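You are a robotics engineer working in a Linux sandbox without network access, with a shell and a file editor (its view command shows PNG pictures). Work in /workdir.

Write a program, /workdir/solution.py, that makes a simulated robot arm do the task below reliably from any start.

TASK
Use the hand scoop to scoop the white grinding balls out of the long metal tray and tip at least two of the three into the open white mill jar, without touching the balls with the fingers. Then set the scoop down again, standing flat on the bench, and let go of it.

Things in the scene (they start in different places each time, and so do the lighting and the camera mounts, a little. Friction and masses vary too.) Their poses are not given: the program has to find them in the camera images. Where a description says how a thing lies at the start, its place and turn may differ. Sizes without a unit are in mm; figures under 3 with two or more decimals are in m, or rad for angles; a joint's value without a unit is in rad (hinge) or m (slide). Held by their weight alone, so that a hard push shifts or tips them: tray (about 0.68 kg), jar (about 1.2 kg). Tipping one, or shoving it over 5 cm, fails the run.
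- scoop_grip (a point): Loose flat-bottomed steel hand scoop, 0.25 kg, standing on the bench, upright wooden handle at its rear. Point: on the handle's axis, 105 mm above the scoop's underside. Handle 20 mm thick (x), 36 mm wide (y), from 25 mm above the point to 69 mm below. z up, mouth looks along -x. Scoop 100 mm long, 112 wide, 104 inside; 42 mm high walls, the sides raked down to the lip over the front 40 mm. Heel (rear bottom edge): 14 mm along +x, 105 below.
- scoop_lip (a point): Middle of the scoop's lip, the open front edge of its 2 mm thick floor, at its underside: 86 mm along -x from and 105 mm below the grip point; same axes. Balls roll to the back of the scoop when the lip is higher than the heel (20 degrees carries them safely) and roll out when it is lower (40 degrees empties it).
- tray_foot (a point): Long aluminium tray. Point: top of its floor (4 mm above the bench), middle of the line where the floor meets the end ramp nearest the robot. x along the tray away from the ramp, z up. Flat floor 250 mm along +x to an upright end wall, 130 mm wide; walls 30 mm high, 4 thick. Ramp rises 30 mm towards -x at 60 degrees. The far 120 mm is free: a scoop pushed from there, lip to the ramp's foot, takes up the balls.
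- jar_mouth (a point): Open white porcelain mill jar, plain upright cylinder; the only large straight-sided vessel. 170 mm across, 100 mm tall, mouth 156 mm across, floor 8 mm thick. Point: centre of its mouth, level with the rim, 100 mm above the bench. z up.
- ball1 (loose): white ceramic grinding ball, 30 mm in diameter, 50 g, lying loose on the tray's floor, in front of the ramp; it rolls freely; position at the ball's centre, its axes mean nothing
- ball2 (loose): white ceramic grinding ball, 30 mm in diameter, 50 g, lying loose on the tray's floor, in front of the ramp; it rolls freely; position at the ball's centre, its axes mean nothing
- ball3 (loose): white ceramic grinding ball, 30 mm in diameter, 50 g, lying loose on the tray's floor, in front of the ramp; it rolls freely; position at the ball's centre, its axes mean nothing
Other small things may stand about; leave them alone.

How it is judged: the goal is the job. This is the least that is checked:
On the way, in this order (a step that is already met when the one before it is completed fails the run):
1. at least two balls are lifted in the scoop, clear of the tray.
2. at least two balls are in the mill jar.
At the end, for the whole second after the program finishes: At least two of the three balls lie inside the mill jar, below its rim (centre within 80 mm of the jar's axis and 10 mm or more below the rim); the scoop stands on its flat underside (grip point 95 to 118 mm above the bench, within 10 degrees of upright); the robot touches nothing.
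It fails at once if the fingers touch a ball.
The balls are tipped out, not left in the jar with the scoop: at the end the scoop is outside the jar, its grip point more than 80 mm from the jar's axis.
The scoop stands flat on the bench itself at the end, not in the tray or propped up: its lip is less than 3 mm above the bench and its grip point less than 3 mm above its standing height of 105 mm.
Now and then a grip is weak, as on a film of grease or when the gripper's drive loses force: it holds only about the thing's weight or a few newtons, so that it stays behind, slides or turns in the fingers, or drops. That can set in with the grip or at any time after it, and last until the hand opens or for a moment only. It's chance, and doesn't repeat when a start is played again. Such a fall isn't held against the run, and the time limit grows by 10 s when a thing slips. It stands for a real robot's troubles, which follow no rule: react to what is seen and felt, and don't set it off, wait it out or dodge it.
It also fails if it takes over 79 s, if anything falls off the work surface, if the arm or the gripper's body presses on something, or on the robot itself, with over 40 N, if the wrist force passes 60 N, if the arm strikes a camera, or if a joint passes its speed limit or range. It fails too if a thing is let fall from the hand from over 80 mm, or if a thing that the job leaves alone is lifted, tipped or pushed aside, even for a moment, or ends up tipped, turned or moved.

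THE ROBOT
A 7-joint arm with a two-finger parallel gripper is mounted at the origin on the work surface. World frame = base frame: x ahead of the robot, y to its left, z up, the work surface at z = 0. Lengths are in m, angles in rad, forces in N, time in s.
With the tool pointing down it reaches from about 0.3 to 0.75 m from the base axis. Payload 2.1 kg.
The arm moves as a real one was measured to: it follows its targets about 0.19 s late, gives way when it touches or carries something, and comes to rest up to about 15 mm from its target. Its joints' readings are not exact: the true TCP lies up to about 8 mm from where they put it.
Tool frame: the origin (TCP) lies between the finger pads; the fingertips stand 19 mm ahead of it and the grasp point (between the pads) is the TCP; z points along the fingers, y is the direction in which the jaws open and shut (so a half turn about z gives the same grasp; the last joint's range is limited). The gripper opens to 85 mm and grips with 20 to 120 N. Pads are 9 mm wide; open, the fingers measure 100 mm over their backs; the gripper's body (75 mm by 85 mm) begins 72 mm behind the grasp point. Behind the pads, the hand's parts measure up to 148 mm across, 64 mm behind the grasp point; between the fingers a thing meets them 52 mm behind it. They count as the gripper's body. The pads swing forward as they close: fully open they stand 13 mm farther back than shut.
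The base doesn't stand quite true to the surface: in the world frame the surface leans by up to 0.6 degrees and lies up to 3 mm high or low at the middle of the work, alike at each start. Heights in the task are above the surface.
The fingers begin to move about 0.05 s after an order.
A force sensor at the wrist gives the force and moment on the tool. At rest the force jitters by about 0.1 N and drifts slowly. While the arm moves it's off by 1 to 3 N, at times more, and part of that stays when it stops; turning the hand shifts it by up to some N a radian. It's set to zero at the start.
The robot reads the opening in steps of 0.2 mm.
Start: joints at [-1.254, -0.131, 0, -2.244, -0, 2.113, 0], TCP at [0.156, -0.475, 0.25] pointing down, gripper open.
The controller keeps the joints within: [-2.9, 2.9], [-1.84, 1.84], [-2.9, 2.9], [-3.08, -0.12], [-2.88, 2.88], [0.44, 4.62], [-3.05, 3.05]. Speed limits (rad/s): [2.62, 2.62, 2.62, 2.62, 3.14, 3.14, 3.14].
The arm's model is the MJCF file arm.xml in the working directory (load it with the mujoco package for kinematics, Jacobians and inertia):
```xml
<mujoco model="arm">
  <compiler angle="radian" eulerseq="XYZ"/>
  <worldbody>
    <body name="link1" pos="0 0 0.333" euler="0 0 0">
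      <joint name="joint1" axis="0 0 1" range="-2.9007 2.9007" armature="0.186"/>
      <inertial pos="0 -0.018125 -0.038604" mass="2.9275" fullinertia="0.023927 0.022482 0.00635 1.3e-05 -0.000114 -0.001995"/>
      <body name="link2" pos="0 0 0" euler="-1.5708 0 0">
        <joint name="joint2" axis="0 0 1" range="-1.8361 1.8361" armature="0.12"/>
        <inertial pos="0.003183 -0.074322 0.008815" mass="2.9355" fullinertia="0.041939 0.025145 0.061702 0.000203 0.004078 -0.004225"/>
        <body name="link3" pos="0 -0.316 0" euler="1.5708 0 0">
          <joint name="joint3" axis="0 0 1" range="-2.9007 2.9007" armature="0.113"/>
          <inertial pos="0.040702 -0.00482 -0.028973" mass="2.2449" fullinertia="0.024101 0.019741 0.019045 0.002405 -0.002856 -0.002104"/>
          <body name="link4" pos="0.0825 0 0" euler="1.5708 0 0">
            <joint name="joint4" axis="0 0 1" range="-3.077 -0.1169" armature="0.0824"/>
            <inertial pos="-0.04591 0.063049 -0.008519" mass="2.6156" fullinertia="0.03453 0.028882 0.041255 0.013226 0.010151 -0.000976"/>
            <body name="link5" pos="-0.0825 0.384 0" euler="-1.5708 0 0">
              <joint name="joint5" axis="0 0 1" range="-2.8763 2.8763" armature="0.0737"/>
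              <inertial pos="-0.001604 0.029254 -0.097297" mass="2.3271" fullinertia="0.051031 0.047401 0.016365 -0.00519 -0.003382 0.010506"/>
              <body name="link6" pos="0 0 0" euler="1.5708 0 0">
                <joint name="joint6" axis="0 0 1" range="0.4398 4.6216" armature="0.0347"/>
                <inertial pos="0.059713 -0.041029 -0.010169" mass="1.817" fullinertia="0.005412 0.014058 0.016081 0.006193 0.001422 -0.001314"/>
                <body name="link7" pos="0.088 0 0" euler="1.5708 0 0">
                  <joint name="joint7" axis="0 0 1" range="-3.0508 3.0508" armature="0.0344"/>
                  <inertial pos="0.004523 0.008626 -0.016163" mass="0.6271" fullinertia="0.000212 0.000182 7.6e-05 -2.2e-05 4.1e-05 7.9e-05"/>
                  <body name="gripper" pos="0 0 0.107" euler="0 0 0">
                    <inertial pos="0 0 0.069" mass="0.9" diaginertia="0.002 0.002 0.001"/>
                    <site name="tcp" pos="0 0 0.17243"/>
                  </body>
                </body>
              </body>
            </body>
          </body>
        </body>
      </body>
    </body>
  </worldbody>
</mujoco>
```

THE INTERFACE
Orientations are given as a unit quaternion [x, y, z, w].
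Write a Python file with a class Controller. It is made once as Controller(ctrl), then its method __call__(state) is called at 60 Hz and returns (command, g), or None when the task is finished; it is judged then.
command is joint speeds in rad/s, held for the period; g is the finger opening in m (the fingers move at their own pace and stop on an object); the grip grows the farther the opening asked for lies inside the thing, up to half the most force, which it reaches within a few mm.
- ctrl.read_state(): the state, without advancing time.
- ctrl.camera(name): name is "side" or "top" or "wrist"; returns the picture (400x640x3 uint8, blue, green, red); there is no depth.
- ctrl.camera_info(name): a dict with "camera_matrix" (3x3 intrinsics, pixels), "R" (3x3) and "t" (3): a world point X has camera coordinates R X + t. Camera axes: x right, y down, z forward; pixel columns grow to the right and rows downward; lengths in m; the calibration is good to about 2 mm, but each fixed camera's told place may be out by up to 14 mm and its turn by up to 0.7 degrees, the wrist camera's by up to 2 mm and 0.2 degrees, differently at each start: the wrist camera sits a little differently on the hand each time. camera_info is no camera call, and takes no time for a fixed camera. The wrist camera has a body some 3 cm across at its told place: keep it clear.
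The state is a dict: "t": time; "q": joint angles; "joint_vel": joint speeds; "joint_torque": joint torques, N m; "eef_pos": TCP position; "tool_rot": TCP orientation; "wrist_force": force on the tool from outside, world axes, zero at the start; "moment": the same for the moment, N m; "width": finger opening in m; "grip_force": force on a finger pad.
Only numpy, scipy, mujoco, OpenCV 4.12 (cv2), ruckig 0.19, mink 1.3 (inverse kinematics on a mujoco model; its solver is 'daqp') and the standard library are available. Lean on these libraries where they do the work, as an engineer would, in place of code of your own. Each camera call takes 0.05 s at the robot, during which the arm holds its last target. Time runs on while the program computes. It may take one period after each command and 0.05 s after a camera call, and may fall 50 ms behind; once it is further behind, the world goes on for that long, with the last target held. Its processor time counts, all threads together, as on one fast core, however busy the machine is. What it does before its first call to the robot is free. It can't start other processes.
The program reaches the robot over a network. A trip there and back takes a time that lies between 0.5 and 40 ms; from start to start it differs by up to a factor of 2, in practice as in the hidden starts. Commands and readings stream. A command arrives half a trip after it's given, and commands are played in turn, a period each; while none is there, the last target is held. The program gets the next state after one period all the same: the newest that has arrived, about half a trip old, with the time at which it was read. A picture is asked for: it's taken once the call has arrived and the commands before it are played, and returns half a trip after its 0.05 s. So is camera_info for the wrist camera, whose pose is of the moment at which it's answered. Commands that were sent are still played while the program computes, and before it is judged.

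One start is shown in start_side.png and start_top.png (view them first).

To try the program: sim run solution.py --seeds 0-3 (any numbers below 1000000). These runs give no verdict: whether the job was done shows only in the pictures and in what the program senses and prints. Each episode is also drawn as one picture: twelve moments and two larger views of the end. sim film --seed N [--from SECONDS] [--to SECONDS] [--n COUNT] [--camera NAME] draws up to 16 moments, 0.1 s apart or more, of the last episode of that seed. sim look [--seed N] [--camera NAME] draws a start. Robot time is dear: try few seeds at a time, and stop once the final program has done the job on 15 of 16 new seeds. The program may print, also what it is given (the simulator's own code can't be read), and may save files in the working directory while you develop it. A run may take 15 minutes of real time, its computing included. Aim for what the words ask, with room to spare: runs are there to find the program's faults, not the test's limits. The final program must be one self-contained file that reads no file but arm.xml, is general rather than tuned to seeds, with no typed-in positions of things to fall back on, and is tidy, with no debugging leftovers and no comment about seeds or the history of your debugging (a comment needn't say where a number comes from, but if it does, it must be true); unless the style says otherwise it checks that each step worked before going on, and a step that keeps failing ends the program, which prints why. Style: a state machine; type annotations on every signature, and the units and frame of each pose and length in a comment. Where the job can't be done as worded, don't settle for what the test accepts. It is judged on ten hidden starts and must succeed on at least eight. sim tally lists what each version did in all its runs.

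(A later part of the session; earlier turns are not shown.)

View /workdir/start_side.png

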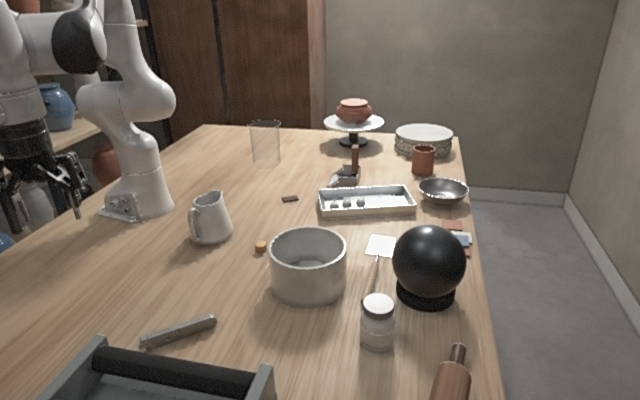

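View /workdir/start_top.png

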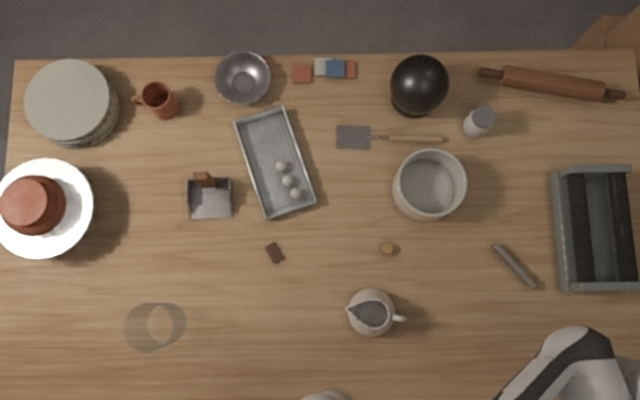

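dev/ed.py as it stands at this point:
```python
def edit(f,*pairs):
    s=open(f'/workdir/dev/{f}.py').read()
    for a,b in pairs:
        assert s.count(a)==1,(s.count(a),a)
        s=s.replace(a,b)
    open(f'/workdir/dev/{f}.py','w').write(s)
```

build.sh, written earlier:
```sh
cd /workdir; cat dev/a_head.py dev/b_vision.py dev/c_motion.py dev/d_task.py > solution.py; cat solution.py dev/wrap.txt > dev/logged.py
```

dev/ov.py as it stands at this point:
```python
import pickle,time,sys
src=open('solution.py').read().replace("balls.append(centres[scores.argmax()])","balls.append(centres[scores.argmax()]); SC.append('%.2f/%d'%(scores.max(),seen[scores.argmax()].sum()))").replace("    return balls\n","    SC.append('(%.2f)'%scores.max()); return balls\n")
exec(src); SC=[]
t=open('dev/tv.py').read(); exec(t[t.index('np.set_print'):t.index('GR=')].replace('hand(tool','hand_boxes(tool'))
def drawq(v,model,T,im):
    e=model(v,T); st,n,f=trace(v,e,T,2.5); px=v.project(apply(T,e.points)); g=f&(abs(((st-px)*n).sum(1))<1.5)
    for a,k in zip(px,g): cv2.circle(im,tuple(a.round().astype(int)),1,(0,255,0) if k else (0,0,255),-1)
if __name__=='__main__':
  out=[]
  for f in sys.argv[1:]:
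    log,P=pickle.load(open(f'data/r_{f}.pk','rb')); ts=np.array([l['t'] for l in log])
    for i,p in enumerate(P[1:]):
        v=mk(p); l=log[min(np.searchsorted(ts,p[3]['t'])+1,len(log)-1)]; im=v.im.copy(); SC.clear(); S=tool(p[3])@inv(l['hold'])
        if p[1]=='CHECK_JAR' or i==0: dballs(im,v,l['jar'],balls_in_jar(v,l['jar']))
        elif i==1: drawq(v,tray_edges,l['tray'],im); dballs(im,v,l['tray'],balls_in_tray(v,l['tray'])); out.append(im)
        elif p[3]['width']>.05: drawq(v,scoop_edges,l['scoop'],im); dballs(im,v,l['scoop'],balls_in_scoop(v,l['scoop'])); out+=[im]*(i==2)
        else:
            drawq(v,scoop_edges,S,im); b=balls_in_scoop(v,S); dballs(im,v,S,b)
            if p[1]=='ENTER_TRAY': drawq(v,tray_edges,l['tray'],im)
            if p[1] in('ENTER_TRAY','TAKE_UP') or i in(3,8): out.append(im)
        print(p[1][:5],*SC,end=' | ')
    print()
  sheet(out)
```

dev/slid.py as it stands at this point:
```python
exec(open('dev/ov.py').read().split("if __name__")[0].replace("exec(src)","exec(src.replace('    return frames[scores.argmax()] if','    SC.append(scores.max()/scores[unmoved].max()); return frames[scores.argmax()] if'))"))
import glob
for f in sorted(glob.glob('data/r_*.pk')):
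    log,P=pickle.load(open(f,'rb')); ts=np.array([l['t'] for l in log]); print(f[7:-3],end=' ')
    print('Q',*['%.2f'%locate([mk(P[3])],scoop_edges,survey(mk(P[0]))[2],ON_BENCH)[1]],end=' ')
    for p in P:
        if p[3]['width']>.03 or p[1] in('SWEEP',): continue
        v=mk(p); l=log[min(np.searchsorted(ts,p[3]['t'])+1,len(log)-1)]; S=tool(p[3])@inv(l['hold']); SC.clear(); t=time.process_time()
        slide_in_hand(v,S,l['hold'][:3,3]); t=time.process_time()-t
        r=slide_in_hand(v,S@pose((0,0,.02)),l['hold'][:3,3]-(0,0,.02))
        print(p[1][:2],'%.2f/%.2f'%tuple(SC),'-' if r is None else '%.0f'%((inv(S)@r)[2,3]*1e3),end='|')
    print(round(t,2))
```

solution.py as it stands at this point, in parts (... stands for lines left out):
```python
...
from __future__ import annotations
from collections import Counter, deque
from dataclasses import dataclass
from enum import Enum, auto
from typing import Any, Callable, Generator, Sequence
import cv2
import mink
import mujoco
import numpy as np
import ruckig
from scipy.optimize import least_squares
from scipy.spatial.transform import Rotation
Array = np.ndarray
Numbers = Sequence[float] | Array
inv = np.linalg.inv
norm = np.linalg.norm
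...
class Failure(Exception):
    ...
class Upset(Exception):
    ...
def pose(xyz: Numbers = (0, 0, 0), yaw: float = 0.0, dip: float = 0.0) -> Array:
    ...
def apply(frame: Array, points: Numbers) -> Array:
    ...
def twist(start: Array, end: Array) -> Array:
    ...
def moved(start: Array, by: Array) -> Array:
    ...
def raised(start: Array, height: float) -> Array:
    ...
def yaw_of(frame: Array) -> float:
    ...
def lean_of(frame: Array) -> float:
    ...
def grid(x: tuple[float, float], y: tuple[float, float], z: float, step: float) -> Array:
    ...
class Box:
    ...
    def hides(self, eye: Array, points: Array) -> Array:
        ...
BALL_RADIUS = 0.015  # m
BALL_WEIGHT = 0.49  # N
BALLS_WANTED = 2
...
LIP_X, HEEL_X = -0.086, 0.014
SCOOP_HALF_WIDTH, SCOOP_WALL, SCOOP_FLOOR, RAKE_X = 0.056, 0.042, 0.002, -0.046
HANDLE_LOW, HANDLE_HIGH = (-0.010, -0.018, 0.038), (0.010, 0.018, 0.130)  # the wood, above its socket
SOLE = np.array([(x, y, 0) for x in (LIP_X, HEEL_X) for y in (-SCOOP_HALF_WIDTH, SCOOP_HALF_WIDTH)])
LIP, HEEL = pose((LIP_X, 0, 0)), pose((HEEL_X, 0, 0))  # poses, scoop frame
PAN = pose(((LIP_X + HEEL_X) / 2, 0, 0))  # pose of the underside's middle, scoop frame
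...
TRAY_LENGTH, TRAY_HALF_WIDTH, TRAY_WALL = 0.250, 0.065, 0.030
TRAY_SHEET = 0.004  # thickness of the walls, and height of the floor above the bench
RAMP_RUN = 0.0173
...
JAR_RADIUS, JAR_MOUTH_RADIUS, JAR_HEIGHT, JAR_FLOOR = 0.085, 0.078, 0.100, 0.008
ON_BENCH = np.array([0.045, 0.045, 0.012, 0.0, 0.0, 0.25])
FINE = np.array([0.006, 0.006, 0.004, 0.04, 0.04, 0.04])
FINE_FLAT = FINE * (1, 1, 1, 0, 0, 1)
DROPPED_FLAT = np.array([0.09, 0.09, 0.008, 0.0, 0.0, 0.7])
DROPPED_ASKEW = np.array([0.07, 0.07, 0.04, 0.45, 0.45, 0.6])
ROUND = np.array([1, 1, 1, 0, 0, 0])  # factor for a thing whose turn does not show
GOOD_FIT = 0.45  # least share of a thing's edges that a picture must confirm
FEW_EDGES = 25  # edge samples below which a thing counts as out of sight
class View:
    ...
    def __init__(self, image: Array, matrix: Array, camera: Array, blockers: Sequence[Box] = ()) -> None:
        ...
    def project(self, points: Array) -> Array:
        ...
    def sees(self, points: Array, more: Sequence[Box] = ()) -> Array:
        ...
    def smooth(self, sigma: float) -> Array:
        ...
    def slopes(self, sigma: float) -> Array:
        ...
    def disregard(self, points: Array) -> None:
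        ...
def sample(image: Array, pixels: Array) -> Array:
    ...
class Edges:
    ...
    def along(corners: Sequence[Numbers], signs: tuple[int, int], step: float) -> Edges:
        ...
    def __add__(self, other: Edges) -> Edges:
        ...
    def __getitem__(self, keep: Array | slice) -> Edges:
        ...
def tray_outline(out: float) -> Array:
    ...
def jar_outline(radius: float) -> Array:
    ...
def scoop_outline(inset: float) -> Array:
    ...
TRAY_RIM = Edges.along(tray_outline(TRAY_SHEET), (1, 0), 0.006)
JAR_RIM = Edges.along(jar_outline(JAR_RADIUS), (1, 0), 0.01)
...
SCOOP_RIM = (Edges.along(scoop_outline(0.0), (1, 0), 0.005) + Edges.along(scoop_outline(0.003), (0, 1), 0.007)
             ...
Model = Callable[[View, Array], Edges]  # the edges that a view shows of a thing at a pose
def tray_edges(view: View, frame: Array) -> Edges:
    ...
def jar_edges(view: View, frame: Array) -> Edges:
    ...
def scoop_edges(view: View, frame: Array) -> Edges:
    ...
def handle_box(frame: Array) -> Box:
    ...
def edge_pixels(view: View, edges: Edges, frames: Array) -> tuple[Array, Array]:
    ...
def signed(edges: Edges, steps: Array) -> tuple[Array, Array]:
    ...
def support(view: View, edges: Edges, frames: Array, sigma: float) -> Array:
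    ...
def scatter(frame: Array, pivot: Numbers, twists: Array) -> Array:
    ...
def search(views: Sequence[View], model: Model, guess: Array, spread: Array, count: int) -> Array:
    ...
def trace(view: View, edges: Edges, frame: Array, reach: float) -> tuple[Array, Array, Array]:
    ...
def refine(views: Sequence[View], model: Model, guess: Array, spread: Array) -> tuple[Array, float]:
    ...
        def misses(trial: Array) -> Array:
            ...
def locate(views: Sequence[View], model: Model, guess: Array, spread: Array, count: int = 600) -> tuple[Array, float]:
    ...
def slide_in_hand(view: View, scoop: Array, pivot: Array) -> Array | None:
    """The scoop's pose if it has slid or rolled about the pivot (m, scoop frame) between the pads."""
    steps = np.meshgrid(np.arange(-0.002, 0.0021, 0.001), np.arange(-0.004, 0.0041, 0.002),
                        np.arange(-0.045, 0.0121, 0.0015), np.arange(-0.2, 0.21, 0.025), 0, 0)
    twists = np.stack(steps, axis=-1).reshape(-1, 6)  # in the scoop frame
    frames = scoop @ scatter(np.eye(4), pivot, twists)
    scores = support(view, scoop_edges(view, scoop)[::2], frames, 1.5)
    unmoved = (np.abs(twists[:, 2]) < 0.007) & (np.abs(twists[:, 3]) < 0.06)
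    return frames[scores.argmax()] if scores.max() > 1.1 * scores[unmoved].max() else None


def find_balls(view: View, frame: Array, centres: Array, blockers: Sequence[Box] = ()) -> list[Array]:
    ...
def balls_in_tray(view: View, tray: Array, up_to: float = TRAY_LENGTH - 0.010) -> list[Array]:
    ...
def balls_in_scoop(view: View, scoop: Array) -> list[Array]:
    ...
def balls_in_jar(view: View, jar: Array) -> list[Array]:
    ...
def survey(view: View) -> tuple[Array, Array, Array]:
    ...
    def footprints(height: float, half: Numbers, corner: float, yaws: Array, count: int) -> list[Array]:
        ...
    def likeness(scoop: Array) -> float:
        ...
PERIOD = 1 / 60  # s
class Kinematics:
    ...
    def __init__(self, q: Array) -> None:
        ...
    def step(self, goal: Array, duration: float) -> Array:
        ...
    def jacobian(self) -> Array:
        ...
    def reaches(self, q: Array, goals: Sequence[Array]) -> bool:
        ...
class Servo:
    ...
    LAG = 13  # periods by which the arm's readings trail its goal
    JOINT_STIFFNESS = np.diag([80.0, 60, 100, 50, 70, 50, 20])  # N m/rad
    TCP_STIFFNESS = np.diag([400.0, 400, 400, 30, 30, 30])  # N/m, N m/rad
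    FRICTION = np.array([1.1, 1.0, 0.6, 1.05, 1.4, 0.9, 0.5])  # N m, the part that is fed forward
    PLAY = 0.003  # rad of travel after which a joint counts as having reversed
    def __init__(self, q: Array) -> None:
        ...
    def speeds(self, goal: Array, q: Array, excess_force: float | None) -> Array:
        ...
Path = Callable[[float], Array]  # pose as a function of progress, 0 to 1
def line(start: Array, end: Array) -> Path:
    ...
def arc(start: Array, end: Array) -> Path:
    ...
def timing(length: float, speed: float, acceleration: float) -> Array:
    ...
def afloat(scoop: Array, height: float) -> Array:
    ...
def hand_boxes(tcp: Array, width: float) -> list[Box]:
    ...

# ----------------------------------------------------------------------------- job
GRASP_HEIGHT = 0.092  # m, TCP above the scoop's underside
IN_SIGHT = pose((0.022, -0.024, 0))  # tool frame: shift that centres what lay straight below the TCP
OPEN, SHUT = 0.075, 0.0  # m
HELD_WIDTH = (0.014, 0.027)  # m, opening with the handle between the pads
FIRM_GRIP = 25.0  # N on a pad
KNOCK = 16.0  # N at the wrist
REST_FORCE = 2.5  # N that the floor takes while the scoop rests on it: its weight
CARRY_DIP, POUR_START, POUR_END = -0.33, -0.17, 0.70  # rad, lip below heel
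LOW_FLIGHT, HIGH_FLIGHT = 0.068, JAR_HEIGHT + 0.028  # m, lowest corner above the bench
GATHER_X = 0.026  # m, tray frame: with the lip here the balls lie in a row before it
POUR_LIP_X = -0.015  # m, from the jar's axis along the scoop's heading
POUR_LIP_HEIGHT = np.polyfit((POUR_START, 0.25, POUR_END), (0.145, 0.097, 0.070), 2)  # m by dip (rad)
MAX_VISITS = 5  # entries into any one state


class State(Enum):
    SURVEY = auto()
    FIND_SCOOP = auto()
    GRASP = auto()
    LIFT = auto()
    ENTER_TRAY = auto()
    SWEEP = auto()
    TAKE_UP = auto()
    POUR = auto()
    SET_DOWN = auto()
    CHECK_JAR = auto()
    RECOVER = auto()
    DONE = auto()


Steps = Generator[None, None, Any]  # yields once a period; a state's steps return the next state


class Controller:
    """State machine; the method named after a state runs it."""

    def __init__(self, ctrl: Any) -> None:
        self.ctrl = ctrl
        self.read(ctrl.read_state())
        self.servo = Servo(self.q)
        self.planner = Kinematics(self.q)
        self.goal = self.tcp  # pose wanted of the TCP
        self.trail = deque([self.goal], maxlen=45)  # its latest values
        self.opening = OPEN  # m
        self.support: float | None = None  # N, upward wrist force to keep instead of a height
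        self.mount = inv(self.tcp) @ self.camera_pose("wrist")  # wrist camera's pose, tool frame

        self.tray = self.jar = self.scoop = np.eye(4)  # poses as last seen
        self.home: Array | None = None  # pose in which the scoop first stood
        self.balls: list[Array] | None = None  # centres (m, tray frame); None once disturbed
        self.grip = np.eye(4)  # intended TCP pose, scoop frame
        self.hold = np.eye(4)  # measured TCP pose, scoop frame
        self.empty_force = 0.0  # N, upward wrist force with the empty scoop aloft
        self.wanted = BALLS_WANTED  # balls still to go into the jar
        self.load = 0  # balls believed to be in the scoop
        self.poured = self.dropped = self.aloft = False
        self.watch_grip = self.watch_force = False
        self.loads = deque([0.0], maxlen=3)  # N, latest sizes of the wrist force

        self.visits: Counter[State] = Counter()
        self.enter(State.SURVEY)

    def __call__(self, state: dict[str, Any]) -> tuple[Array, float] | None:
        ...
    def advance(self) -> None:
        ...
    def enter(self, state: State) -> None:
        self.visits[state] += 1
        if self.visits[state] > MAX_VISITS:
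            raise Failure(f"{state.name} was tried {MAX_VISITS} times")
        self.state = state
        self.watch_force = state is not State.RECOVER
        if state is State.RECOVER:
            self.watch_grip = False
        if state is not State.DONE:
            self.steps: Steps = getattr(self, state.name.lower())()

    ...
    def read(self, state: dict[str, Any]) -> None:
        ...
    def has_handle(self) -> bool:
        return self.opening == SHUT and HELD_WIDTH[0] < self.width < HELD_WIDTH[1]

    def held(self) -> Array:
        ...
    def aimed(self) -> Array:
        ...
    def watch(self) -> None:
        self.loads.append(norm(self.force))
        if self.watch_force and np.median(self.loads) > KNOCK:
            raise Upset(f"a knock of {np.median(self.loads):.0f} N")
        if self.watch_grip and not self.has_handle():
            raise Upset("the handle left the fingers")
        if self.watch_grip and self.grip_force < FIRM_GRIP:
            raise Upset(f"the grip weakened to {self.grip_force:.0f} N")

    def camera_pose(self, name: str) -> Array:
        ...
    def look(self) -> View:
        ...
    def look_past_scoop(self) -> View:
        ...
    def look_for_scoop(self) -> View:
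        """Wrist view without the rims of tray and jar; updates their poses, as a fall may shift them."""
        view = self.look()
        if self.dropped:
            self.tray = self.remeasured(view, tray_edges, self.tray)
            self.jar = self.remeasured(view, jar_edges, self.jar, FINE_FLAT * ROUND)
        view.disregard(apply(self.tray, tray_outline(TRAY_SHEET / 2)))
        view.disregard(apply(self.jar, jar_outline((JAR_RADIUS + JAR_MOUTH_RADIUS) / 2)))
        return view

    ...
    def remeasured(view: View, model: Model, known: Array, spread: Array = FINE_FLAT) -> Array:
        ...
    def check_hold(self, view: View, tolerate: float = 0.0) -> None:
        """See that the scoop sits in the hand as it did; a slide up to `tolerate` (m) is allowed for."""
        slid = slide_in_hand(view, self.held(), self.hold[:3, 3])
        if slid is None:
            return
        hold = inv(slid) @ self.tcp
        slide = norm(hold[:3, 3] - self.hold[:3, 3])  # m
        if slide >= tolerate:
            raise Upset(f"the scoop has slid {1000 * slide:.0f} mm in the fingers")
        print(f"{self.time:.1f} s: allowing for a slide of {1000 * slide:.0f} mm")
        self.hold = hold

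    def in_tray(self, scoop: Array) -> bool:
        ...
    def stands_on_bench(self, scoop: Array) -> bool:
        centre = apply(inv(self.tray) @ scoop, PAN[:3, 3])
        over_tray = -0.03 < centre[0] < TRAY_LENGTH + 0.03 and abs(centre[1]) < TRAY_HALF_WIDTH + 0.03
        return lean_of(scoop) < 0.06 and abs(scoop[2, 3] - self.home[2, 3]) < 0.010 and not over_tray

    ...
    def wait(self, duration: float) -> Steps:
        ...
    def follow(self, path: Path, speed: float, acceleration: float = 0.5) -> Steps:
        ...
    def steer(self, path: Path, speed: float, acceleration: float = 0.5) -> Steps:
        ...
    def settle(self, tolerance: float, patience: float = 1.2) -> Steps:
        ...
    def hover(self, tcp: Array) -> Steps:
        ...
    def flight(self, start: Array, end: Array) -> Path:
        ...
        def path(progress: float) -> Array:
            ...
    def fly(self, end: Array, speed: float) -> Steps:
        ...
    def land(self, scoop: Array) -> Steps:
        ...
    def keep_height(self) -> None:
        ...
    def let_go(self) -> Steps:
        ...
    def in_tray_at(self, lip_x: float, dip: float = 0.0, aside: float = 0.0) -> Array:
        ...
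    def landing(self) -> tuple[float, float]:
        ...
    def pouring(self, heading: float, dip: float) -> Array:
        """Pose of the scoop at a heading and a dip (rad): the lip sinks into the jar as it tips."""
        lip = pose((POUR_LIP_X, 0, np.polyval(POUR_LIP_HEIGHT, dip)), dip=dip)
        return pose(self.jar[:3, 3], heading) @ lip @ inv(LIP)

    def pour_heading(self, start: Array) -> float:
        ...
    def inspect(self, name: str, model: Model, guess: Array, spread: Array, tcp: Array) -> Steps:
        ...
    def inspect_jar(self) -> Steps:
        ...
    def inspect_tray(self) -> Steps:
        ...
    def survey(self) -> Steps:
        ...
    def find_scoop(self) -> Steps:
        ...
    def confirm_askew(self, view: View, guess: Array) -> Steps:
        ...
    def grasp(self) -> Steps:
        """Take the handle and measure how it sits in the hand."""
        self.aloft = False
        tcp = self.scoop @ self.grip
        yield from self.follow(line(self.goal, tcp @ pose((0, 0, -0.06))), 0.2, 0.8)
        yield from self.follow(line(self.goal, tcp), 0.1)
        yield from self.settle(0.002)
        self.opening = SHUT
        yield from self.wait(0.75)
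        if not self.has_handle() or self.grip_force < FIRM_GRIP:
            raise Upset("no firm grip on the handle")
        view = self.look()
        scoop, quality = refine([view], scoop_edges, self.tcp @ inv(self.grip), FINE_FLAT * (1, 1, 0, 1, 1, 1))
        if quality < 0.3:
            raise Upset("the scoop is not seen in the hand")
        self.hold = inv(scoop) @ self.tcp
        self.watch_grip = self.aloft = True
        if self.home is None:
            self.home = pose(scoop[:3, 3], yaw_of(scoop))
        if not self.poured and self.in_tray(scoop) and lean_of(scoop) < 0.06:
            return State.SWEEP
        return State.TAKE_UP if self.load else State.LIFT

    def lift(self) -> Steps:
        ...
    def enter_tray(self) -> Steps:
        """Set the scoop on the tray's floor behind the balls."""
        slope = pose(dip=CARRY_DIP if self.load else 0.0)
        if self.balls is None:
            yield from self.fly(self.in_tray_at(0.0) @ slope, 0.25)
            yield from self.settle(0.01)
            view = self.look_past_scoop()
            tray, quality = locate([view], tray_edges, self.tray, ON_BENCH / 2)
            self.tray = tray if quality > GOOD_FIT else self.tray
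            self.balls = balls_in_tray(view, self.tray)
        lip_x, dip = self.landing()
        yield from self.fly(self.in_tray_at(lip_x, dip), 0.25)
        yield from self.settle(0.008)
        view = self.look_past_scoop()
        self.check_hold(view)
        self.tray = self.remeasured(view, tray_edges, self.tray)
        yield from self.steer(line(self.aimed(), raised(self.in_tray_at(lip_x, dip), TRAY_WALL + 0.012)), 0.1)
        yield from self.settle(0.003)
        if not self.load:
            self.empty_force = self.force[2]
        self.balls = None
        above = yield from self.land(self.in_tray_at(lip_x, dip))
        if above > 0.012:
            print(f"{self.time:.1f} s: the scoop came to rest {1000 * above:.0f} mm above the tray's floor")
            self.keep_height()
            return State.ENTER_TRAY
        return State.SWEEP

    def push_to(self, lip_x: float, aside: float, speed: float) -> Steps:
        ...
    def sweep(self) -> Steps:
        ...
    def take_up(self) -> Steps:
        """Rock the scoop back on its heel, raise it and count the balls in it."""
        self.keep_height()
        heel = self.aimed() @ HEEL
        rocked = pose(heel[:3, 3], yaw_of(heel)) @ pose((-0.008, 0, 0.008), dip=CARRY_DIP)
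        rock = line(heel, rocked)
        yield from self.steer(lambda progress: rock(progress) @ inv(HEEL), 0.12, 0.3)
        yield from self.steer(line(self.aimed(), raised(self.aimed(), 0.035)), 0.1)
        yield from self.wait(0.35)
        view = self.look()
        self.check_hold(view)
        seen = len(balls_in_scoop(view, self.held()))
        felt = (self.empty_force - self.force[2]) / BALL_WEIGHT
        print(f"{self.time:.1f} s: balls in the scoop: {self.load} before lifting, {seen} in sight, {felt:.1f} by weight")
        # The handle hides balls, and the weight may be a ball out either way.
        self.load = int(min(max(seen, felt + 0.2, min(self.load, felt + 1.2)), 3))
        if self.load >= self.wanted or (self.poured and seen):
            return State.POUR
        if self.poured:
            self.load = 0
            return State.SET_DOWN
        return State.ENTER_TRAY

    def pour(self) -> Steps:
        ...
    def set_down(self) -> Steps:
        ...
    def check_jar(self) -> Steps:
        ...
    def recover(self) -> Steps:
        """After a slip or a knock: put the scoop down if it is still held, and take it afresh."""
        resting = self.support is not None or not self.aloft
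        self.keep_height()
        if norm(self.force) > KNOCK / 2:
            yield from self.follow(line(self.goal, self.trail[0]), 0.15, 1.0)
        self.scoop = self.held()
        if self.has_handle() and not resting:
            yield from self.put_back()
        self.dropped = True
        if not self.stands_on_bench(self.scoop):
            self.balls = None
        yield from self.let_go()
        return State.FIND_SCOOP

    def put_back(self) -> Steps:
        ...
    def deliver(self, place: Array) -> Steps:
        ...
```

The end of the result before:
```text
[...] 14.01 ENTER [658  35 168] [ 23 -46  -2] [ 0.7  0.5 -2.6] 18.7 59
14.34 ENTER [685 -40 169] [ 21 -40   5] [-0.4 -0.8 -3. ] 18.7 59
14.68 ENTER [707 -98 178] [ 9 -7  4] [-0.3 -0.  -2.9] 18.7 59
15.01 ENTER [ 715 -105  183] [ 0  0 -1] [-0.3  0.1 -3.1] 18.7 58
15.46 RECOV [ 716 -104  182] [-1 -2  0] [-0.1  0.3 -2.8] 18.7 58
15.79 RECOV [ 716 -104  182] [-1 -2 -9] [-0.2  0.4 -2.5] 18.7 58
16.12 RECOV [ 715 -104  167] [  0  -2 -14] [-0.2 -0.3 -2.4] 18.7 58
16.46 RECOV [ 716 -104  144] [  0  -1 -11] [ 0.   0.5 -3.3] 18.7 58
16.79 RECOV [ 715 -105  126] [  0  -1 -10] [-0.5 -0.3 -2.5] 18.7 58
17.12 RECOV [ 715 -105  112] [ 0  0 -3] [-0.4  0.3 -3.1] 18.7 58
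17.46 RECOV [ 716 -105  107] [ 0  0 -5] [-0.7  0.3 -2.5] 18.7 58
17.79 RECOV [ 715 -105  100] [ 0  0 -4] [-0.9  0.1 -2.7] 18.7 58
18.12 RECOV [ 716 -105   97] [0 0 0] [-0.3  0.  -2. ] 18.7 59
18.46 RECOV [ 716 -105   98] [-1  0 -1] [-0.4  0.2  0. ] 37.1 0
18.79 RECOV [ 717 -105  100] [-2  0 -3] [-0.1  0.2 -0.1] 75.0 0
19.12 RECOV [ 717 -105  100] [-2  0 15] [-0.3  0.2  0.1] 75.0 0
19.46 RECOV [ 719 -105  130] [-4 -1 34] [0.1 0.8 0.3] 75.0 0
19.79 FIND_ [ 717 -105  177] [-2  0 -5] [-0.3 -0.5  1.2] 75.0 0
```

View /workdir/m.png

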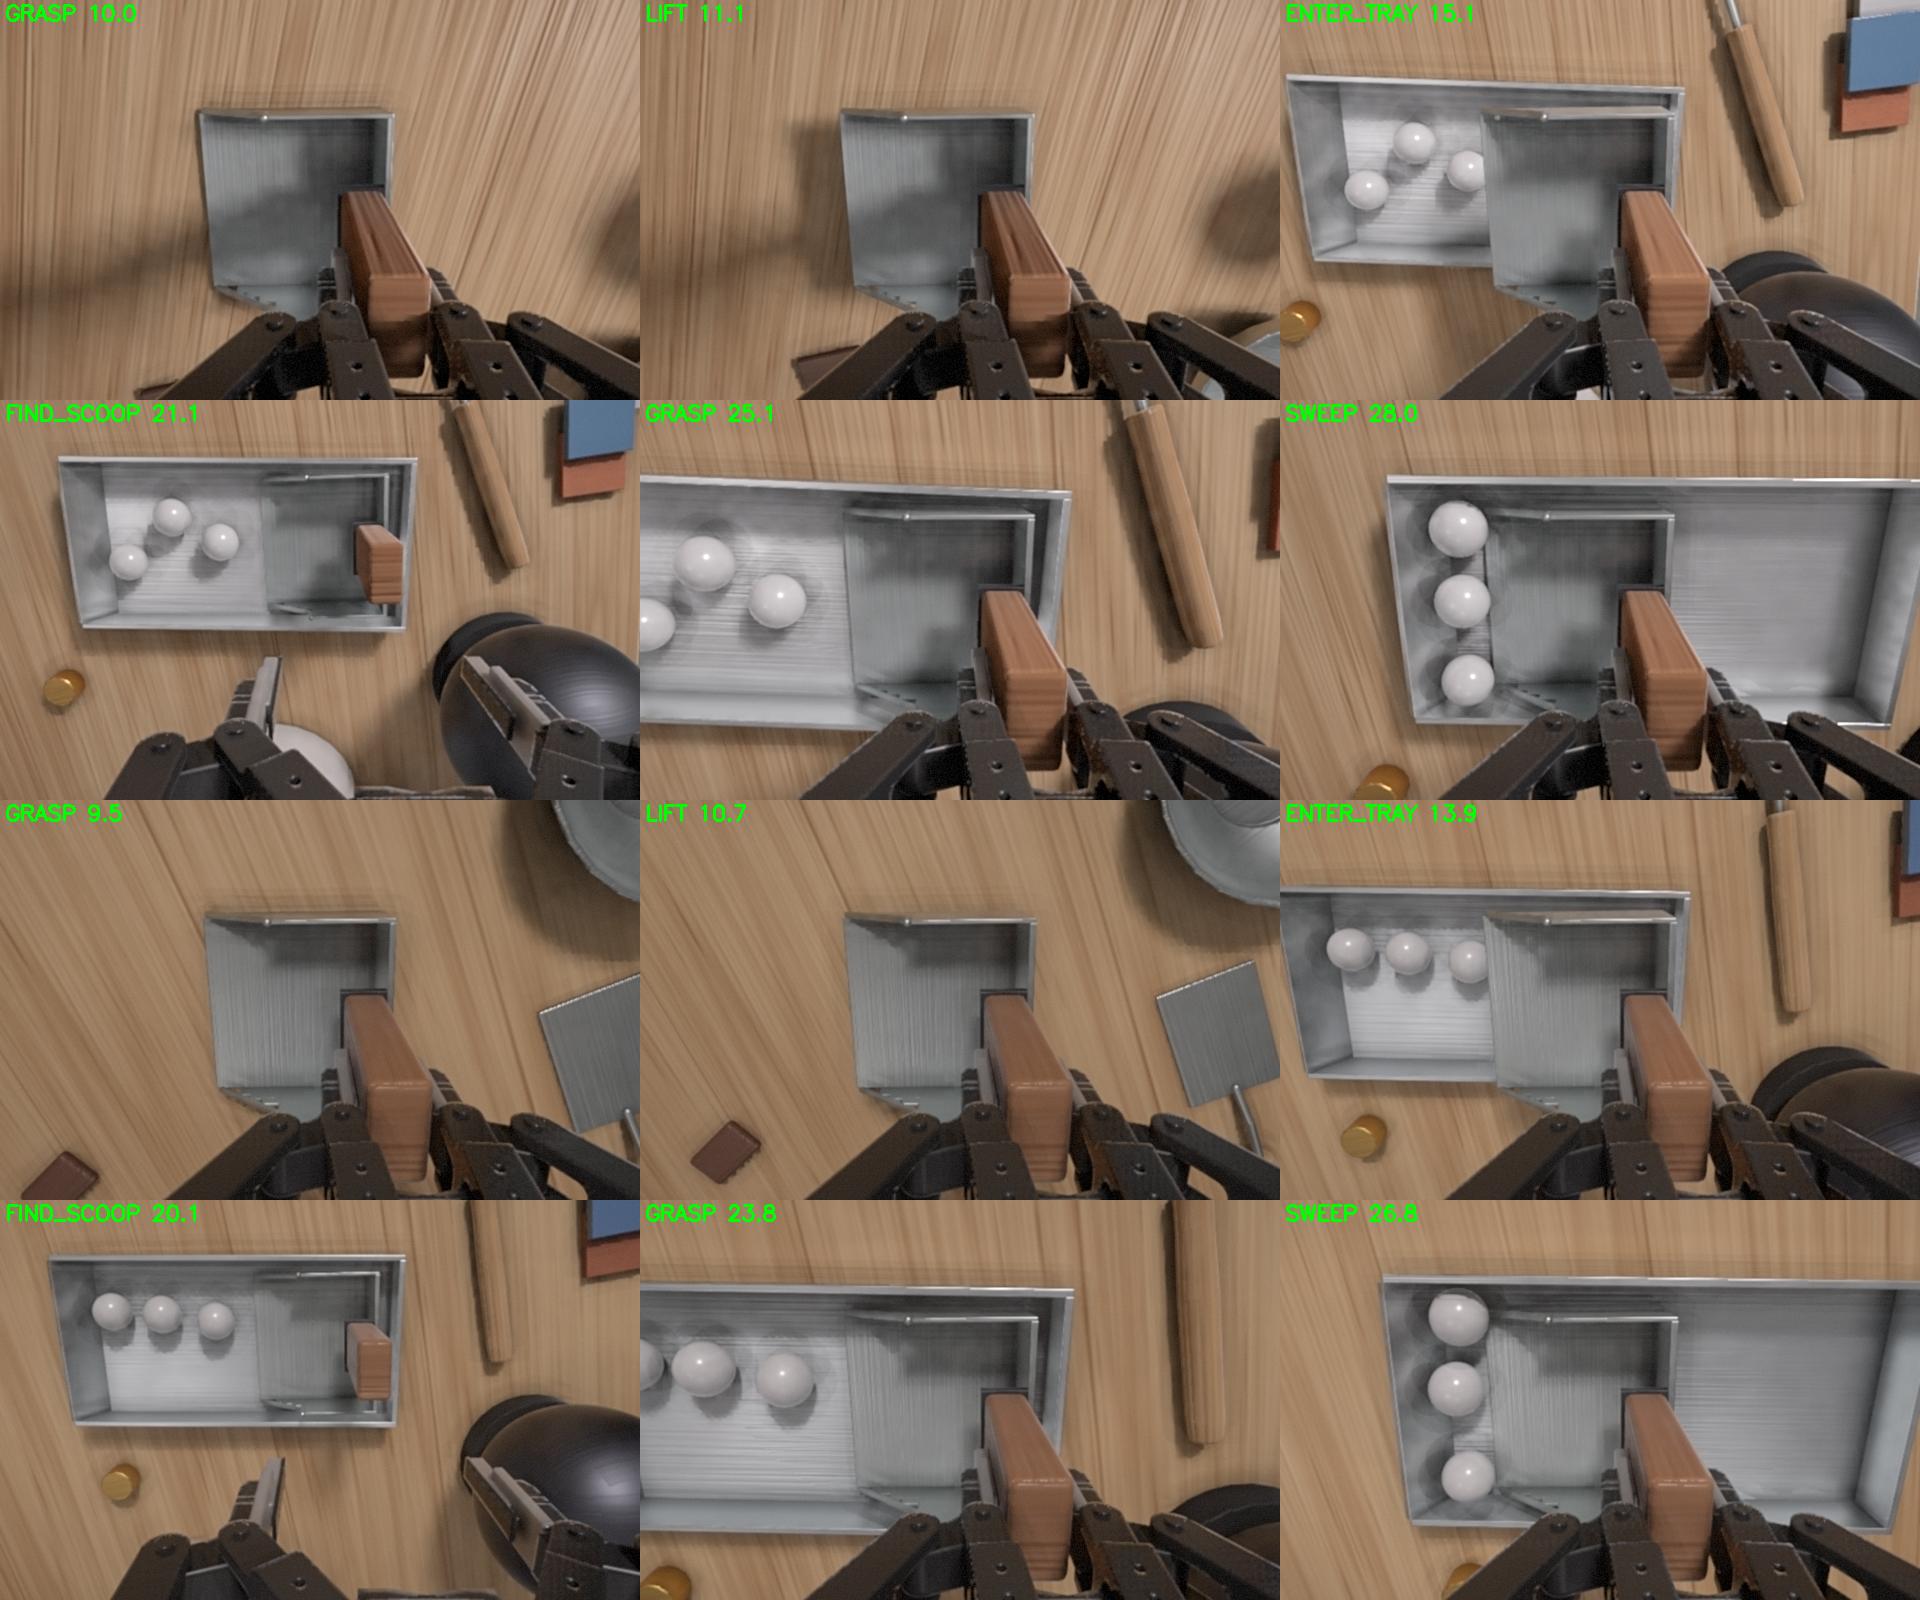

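```bash
cd /workdir; cat > dev/slid2.py <<'E'
exec(open('dev/ov.py').read().split("if __name__")[0])
import glob
np.set_printoptions(precision=2)
def ratio(view,scoop,pivot,kind):
    steps = np.meshgrid(np.arange(-0.002, 0.0021, 0.001), np.arange(-0.002, 0.0021, 0.002),np.arange(-0.045, 0.0121, 0.0015), np.arange(-0.2, 0.21, 0.025), 0, 0)
    tw = np.stack(steps, axis=-1).reshape(-1, 6); fr = scoop @ scatter(np.eye(4), pivot, tw); e=scoop_edges(view,scoop)
    if kind==0: e=e[::2]
    if kind==1: e=e[e.signs[:,0]<=0]
    if kind==2: e=e[(e.signs[:,0]<=0)&(e.signs[:,1]==0)]
    sc=support(view,e,fr,1.5); un=(abs(tw[:,2])<.007)&(abs(tw[:,3])<.06); return sc[~un].max()/sc[un].max(),tw[sc.argmax(),2]
R=[]
for f in sorted(glob.glob('data/r_*.pk')):
    log,P=pickle.load(open(f,'rb')); ts=np.array([l['t'] for l in log])
    for p in P[:12]:
        if p[3]['width']>.03 or p[1] in('SWEEP','GRASP'): continue
        v=mk(p); l=log[min(np.searchsorted(ts,p[3]['t']),len(log)-1)]; S=tool(p[3])@inv(l['hold']); r=[]
        for kind in (0,1,2):
            r+=[ratio(v,S,l['hold'][:3,3],kind)[0],ratio(v,S@pose((0,0,.018)),l['hold'][:3,3]-(0,0,.018),kind)[0]]
        R.append(r)
R=np.array(R); print(len(R))
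for k in range(3): print(k,'null top',np.sort(R[:,2*k])[-6:],'slid pct 5,20,50',np.percentile(R[:,2*k+1],[5,20,50]))
E
python3 dev/slid2.py; cat > dev/clut.py <<'E'
exec(open('dev/ov.py').read().split("if __name__")[0])
import glob
out=[]
for f in ('1529','16342','22073','2866','16635','15544'):
    log,P=pickle.load(open(f'data/r_{f}.pk','rb')); v=mk(P[0]); im=cv2.resize(v.im,None,fx=2,fy=2,interpolation=cv2.INTER_CUBIC)
    for l in log[::8]:
        if l['width']<.03:
            S=tool(l)@inv(l['hold']); c=apply(S,SOLE[[0,1,3,2]]); cv2.polylines(im,[(v.project(c)*2).astype(np.int32)],True,(0,255,0) if c[:,2].min()>.11 else (255,128,0),1)
    out.append(im[50:600,250:1100])
sheet(out,2)
E
python3 dev/clut.py
```

View /workdir/m.png

```text
83
0 null top [1.01 1.01 1.02 1.05 1.05 1.08] slid pct 5,20,50 [1.06 1.23 1.3 ]
1 null top [1.07 1.07 1.07 1.09 1.13 1.21] slid pct 5,20,50 [1.02 1.06 1.11]
2 null top [1.05 1.05 1.05 1.07 1.1  1.2 ] slid pct 5,20,50 [1.03 1.06 1.11]
```

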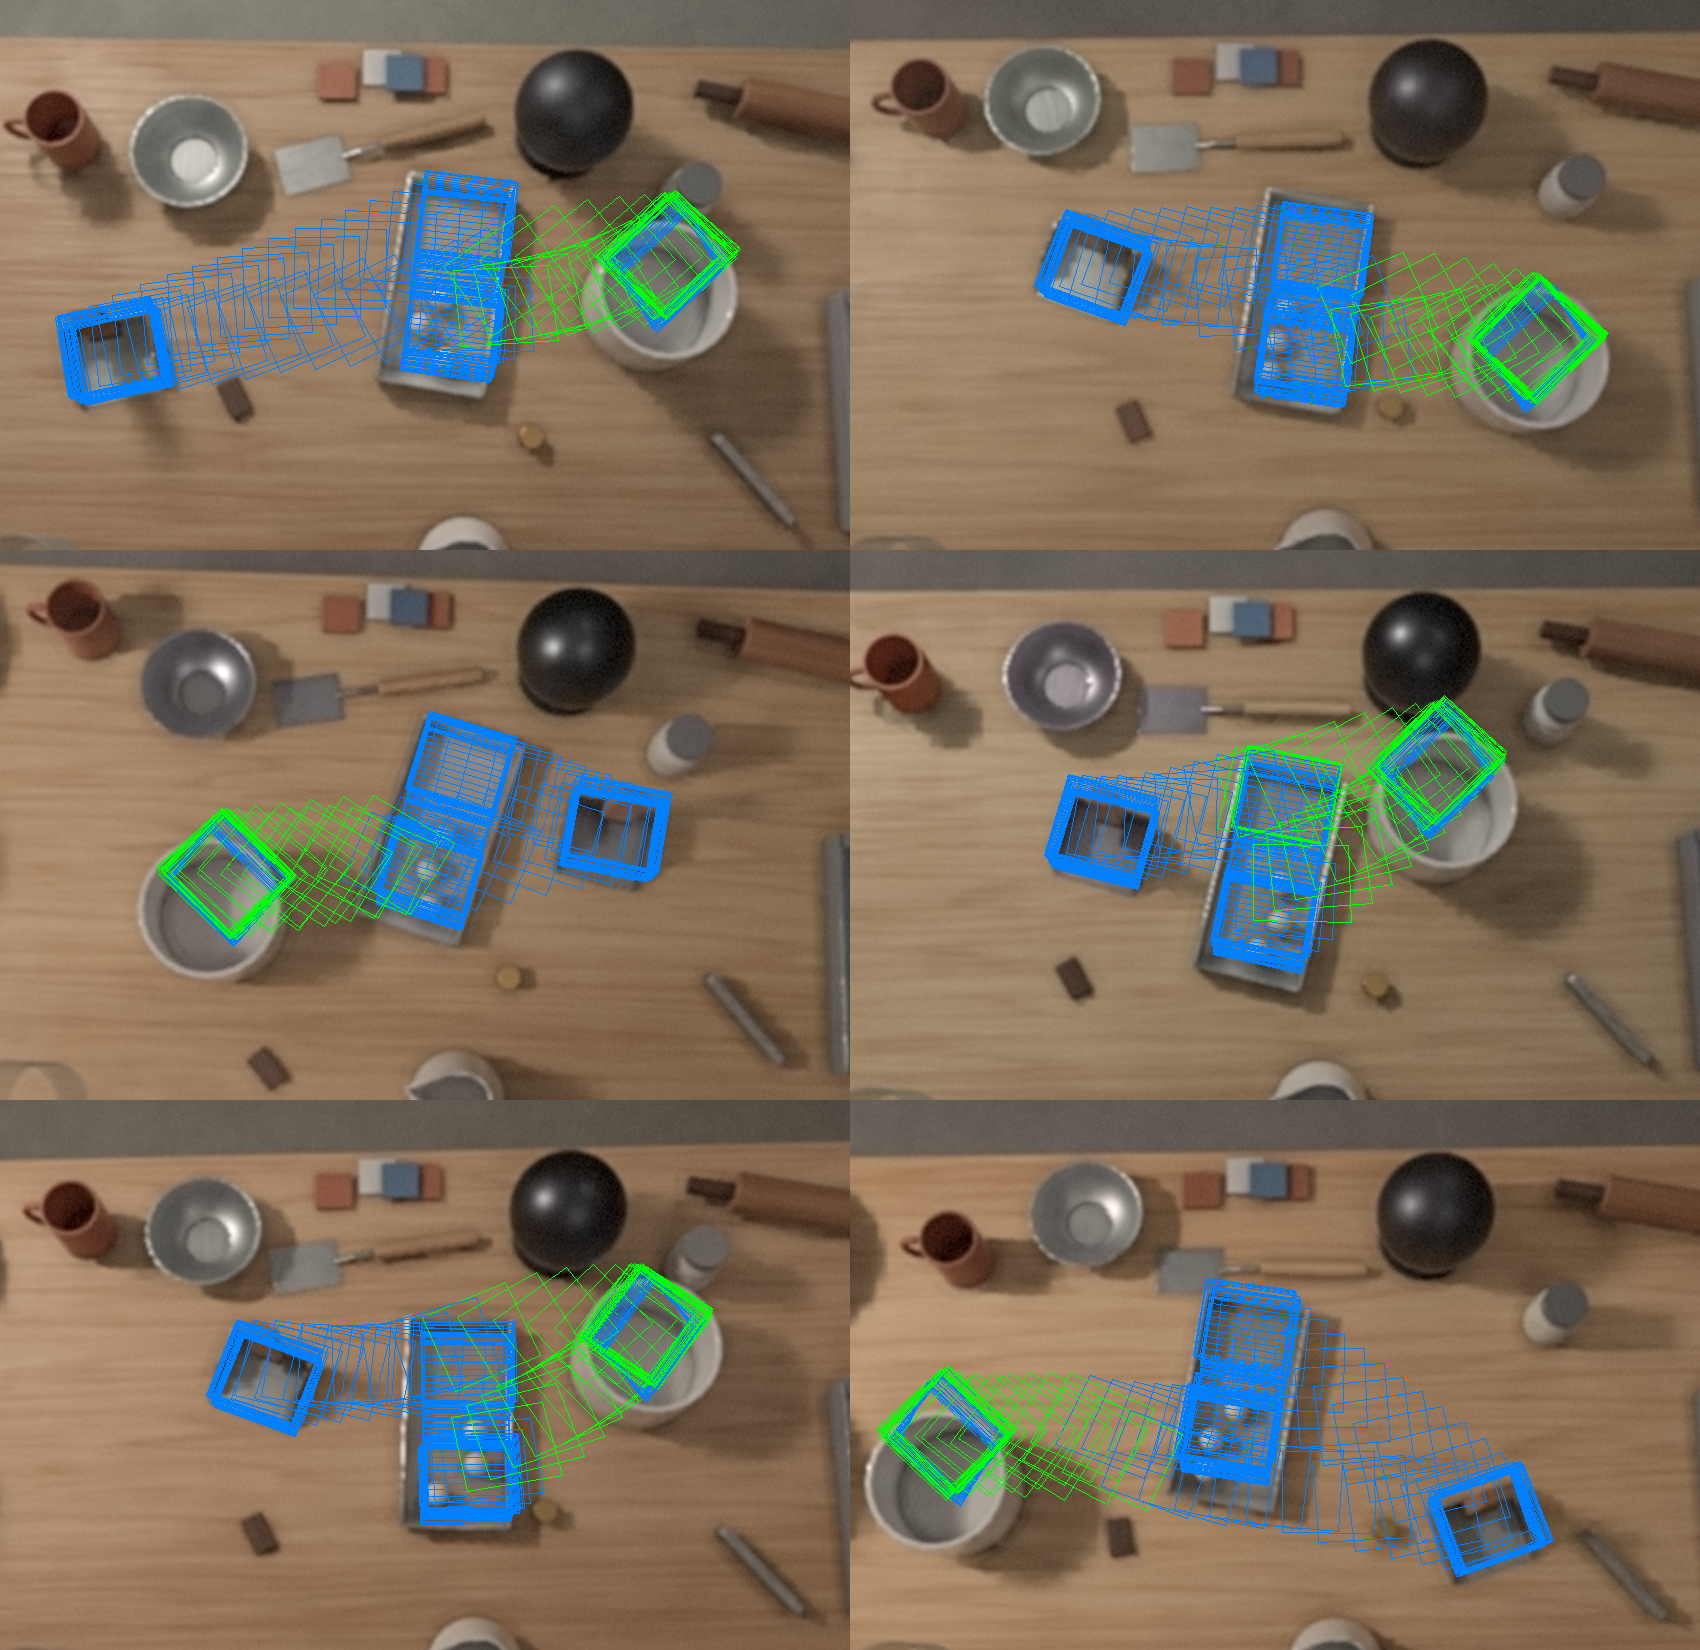

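```bash
cd /workdir/dev; python3 - <<'E'
from ed import edit
import pickle,glob,numpy as np
from scipy.signal import medfilt
mx={}
for f in glob.glob('../data/r_*.pk'):
    log=pickle.load(open(f,'rb'))[0]; F=medfilt([np.linalg.norm(l['wrist_force']) for l in log],3)
    for l,a in zip(log,F): mx[l['ph']]=max(mx.get(l['ph'],0),round(a,1))
print(mx)
edit('b_vision',("np.arange(-0.004, 0.0041, 0.002)","np.arange(-0.002, 0.0021, 0.002)"),("> 1.1 * scores","> 1.13 * scores"))
edit('d_task',
("""        view.disregard(apply(self.tray, tray_outline(TRAY_SHEET / 2)))
        view.disregard(apply(self.jar, jar_outline((JAR_RADIUS + JAR_MOUTH_RADIUS) / 2)))
        return view
""","""        self.disregard_rims(view)
        return view

    def disregard_rims(self, view: View) -> None:
        view.disregard(apply(self.tray, tray_outline(TRAY_SHEET / 2)))
        view.disregard(apply(self.jar, jar_outline((JAR_RADIUS + JAR_MOUTH_RADIUS) / 2)))
"""),
("        slid = slide_in_hand(","        self.disregard_rims(view)\n        slid = slide_in_hand("),
("""        self.check_hold(view)
        self.tray = self.remeasured(view, tray_edges, self.tray)
""","""        self.tray = self.remeasured(view, tray_edges, self.tray)
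        view.blockers = hand_boxes(self.tcp, self.width)
        self.check_hold(view)
"""),
("""        self.check_hold(view)
        seen = len(balls_in_scoop(view, self.held()))
""","""        seen = len(balls_in_scoop(view, self.held()))
        self.check_hold(view)
"""),
("abs(scoop[2, 3] - self.home[2, 3]) < 0.010","abs(scoop[2, 3] - self.jar[2, 3]) < 0.016"),
("POUR_LIP_X = -0.015  # m, from the jar's axis along the scoop's heading\nPOUR_LIP_HEIGHT = np.polyfit((POUR_START, 0.25, POUR_END), (0.145, 0.097, 0.070), 2)  # m by dip (rad)",
 "# The lip's place by dip (rad) while pouring, m: from the jar's axis along the scoop's x, and above the bench.\nPOUR_LIP_X = np.polyfit((POUR_START, 0.25, POUR_END), (-0.034, -0.019, -0.014), 2)\nPOUR_LIP_Z = np.polyfit((POUR_START, 0.25, POUR_END), (0.146, 0.099, 0.070), 2)"),
("(POUR_LIP_X, 0, np.polyval(POUR_LIP_HEIGHT, dip))","(np.polyval(POUR_LIP_X, dip), 0, np.polyval(POUR_LIP_Z, dip))"),
("self.opening == SHUT and HELD_WIDTH[0] < self.width < HELD_WIDTH[1]","self.opening == SHUT and self.width > HELD_WIDTH[0]"),
("if not self.has_handle() or self.grip_force < FIRM_GRIP:","if not HELD_WIDTH[0] < self.width < HELD_WIDTH[1] or self.grip_force < FIRM_GRIP:"),
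("        if self.watch_grip and self.grip_force < FIRM_GRIP:\n","        # On the way to the jar or the bench, going on is the quickest way to a safe place.\n        if self.watch_grip and self.grip_force < FIRM_GRIP and self.state not in (State.POUR, State.SET_DOWN):\n"),
("""        if self.watch_force and np.median(self.loads) > KNOCK:""","""        if np.median(self.loads) > KNOCK.get(self.state, 16.0):"""),
("        self.watch_force = state is not State.RECOVER\n",""),("self.watch_grip = self.watch_force = False","self.watch_grip = False"),
("KNOCK = 16.0  # N at the wrist\n",""),("Steps = Generator","# Wrist force (N) that counts as a knock, where it is not the usual 16 N.\nKNOCK = {State.POUR: 10.0, State.RECOVER: np.inf}\n\nSteps = Generator"),
("norm(self.force) > KNOCK / 2","norm(self.force) > 8.0"),
)
s=open('wrap.txt').read()
open('fault.txt','w').write('''
FAULTS=__F__
_L=Controller
class Controller(_L):
    t0=None; done=False
    def __call__(s,st):
        r=super().__call__(st); f=FAULTS.get(s.name)
        if r is None or f is None: return r
        if s.t0 is None and s.state.name==f[0]: s.t0=st['t']+f[1]; print('fault',f,'at',round(s.t0,1))
        if s.t0 is not None and s.t0<st['t']<s.t0+f[2] and r[1]==0: return r[0],f[3]
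        return r
''')
E
sh build.sh; cd ..; cat > dev/fault.sh <<'E'
cd /workdir; (cat dev/logged.py; sed "s/__F__/$2/" dev/fault.txt) > dev/faulty.py; sim run dev/faulty.py --seeds $1 | grep -v picture
E
sh dev/fault.sh 0,1,2,3,5 "{'3468':('ENTER_TRAY',2.2,.5,.024),'25938':('TAKE_UP',2.2,.5,.024),'15388':('POUR',4.9,.5,.024),'1530':('POUR',1.6,.5,.024),'2866':('SET_DOWN',2.0,.5,.024)}"
```

```text
{'SURVEY': np.float64(6.4), 'FIND_SCOOP': np.float64(6.7), 'GRASP': np.float64(4.7), 'LIFT': np.float64(4.6), 'ENTER_TRAY': np.float64(5.9), 'SWEEP': np.float64(4.6), 'TAKE_UP': np.float64(6.2), 'POUR': np.float64(7.3), 'SET_DOWN': np.float64(5.7), 'CHECK_JAR': np.float64(6.3), 'DONE': np.float64(4.0), 'RECOVER': np.float64(3.3)}
seed 0: ran (61.97 s, 3.25 s of it while the program computed)
  peaks (forces smoothed over 0.04 s; joint_speed as a share of its limit): {'wrist_N': 4.22, 'joint_speed': 0.44}
  printed:
    log 3468
    fault ('ENTER_TRAY', 2.2, 0.5, 0.024) at 13.4
    13.5 s: the grip weakened to 3 N in ENTER_TRAY
    38.4 s: balls in the scoop: 3 before lifting, 2 in sight, 3.0 by weight
    60.3 s: 3 balls in the jar
    SURVEY 0.0 FIND_SCOOP 4.6 GRASP 6.7 LIFT 10.1 ENTER_TRAY 11.3 RECOVER 13.5 FIND_SCOOP 15.6 GRASP 16.8 LIFT 20.6 ENTER_TRAY 21.8 SWEEP 30.7 TAKE_UP 35.6 POUR 38.4 SET_DOWN 46.8 CHECK_JAR 56.8 DONE 60.3
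       rj1.00 rt0.79 B26:23,64:3,112:-26 rs0.85 rs0.81 rt0.79 rj0.00 rs0.73 rs0.80 rs0.69 rs0.56 rt0.95 B rt0.88 B10:37,12:0,12:-32 rs0.87 rj1.00
seed 1: ran (62.2 s, 3.15 s of it while the program computed)
  peaks (forces smoothed over 0.04 s; joint_speed as a share of its limit): {'wrist_N': 9.95, 'joint_speed': 0.38}
  printed:
    log 25938
    fault ('TAKE_UP', 2.2, 0.5, 0.024) at 26.0
    26.1 s: the grip weakened to 0 N in TAKE_UP
    39.5 s: balls in the scoop: 2 before lifting, 1 in sight, 2.7 by weight
    60.6 s: 3 balls in the jar
    SURVEY 0.0 FIND_SCOOP 5.6 GRASP 7.7 LIFT 11.1 ENTER_TRAY 12.2 SWEEP 19.2 TAKE_UP 23.9 RECOVER 26.1 FIND_SCOOP 30.3 GRASP 31.5 SWEEP 35.7 TAKE_UP 36.7 POUR 39.5 SET_DOWN 47.7 CHECK_JAR 57.2 DONE 60.6
       rj1.00 rt0.95 B110:3,60:3,20:-4 rs0.69 rs0.58 rt1.00 B10:17,8:-30 rt0.93 rj0.00 rs0.47 rs0.65 rs0.64 rs0.55 rs0.73 rj1.00
seed 2: ran (44.95 s, 2.13 s of it while the program computed)
  peaks (forces smoothed over 0.04 s; joint_speed as a share of its limit): {'wrist_N': 4.85, 'joint_speed': 0.47}
  printed:
    log 15388
    25.4 s: balls in the scoop: 0 before lifting, 2 in sight, 3.4 by weight
    fault ('POUR', 4.9, 0.5, 0.024) at 30.2
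    36.6 s: allowing for a slide of 17 mm
    43.4 s: 3 balls in the jar
    SURVEY 0.0 FIND_SCOOP 4.2 GRASP 6.0 LIFT 9.2 ENTER_TRAY 10.4 SWEEP 17.3 TAKE_UP 22.6 POUR 25.4 SET_DOWN 33.5 CHECK_JAR 40.7 DONE 43.4
       rj0.99 rt0.67 B106:-18,22:13,60:-12 rs0.66 rs0.54 rt0.80 B6:21,8:-8,4:-45 rs0.84 rj1.00
seed 3: ran (38.06 s, 3.14 s of it while the program computed)
  peaks (forces smoothed over 0.04 s; joint_speed as a share of its limit): {'wrist_N': 7.08, 'joint_speed': 0.6}
  printed:
    log 1530
    27.8 s: balls in the scoop: 3 before lifting, 1 in sight, 2.1 by weight
    fault ('POUR', 1.6, 0.5, 0.024) at 29.3
    30.0 s: the handle left the fingers in POUR
    35.9 s: giving up in FIND_SCOOP: the scoop is not to be seen in a pose that can be grasped
    SURVEY 0.0 FIND_SCOOP 5.6 GRASP 7.7 LIFT 11.3 ENTER_TRAY 12.5 SWEEP 19.6 TAKE_UP 24.9 POUR 27.8 RECOVER 30.0 FIND_SCOOP 31.4
       rj1.00 rt0.70 B18:-2,104:3,57:13 rs0.73 rs0.64 rt0.96 B6:7,10:-40,10:51 rt0.84 rj0.89 rs0.12 rs0.36 rs0.21 rt0.91 rj1.00 rs0.30 rs0.31 rs0.23
seed 5: ran (44.99 s, 2.73 s of it while the program computed)
  peaks (forces smoothed over 0.04 s; joint_speed as a share of its limit): {'wrist_N': 4.44, 'joint_speed': 0.4}
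  printed:
    log 2866
    26.3 s: balls in the scoop: 2 before lifting, 2 in sight, 3.1 by weight
    fault ('SET_DOWN', 2.0, 0.5, 0.024) at 36.6
    37.3 s: the handle left the fingers in SET_DOWN
    43.4 s: 3 balls in the jar
    SURVEY 0.0 FIND_SCOOP 4.4 GRASP 6.3 LIFT 9.9 ENTER_TRAY 11.0 SWEEP 18.4 TAKE_UP 23.5 POUR 26.3 SET_DOWN 34.6 RECOVER 37.3 FIND_SCOOP 38.8 CHECK_JAR 40.0 DONE 43.4
       rj1.00 rt0.80 B110:-14,60:-24,18:-4 rs0.75 rs0.60 rt0.90 B68:-16,6:15,4:-36 rt0.96 rj0.00 rs0.72 rs0.79 rs0.77 rj1.00
5 run
```

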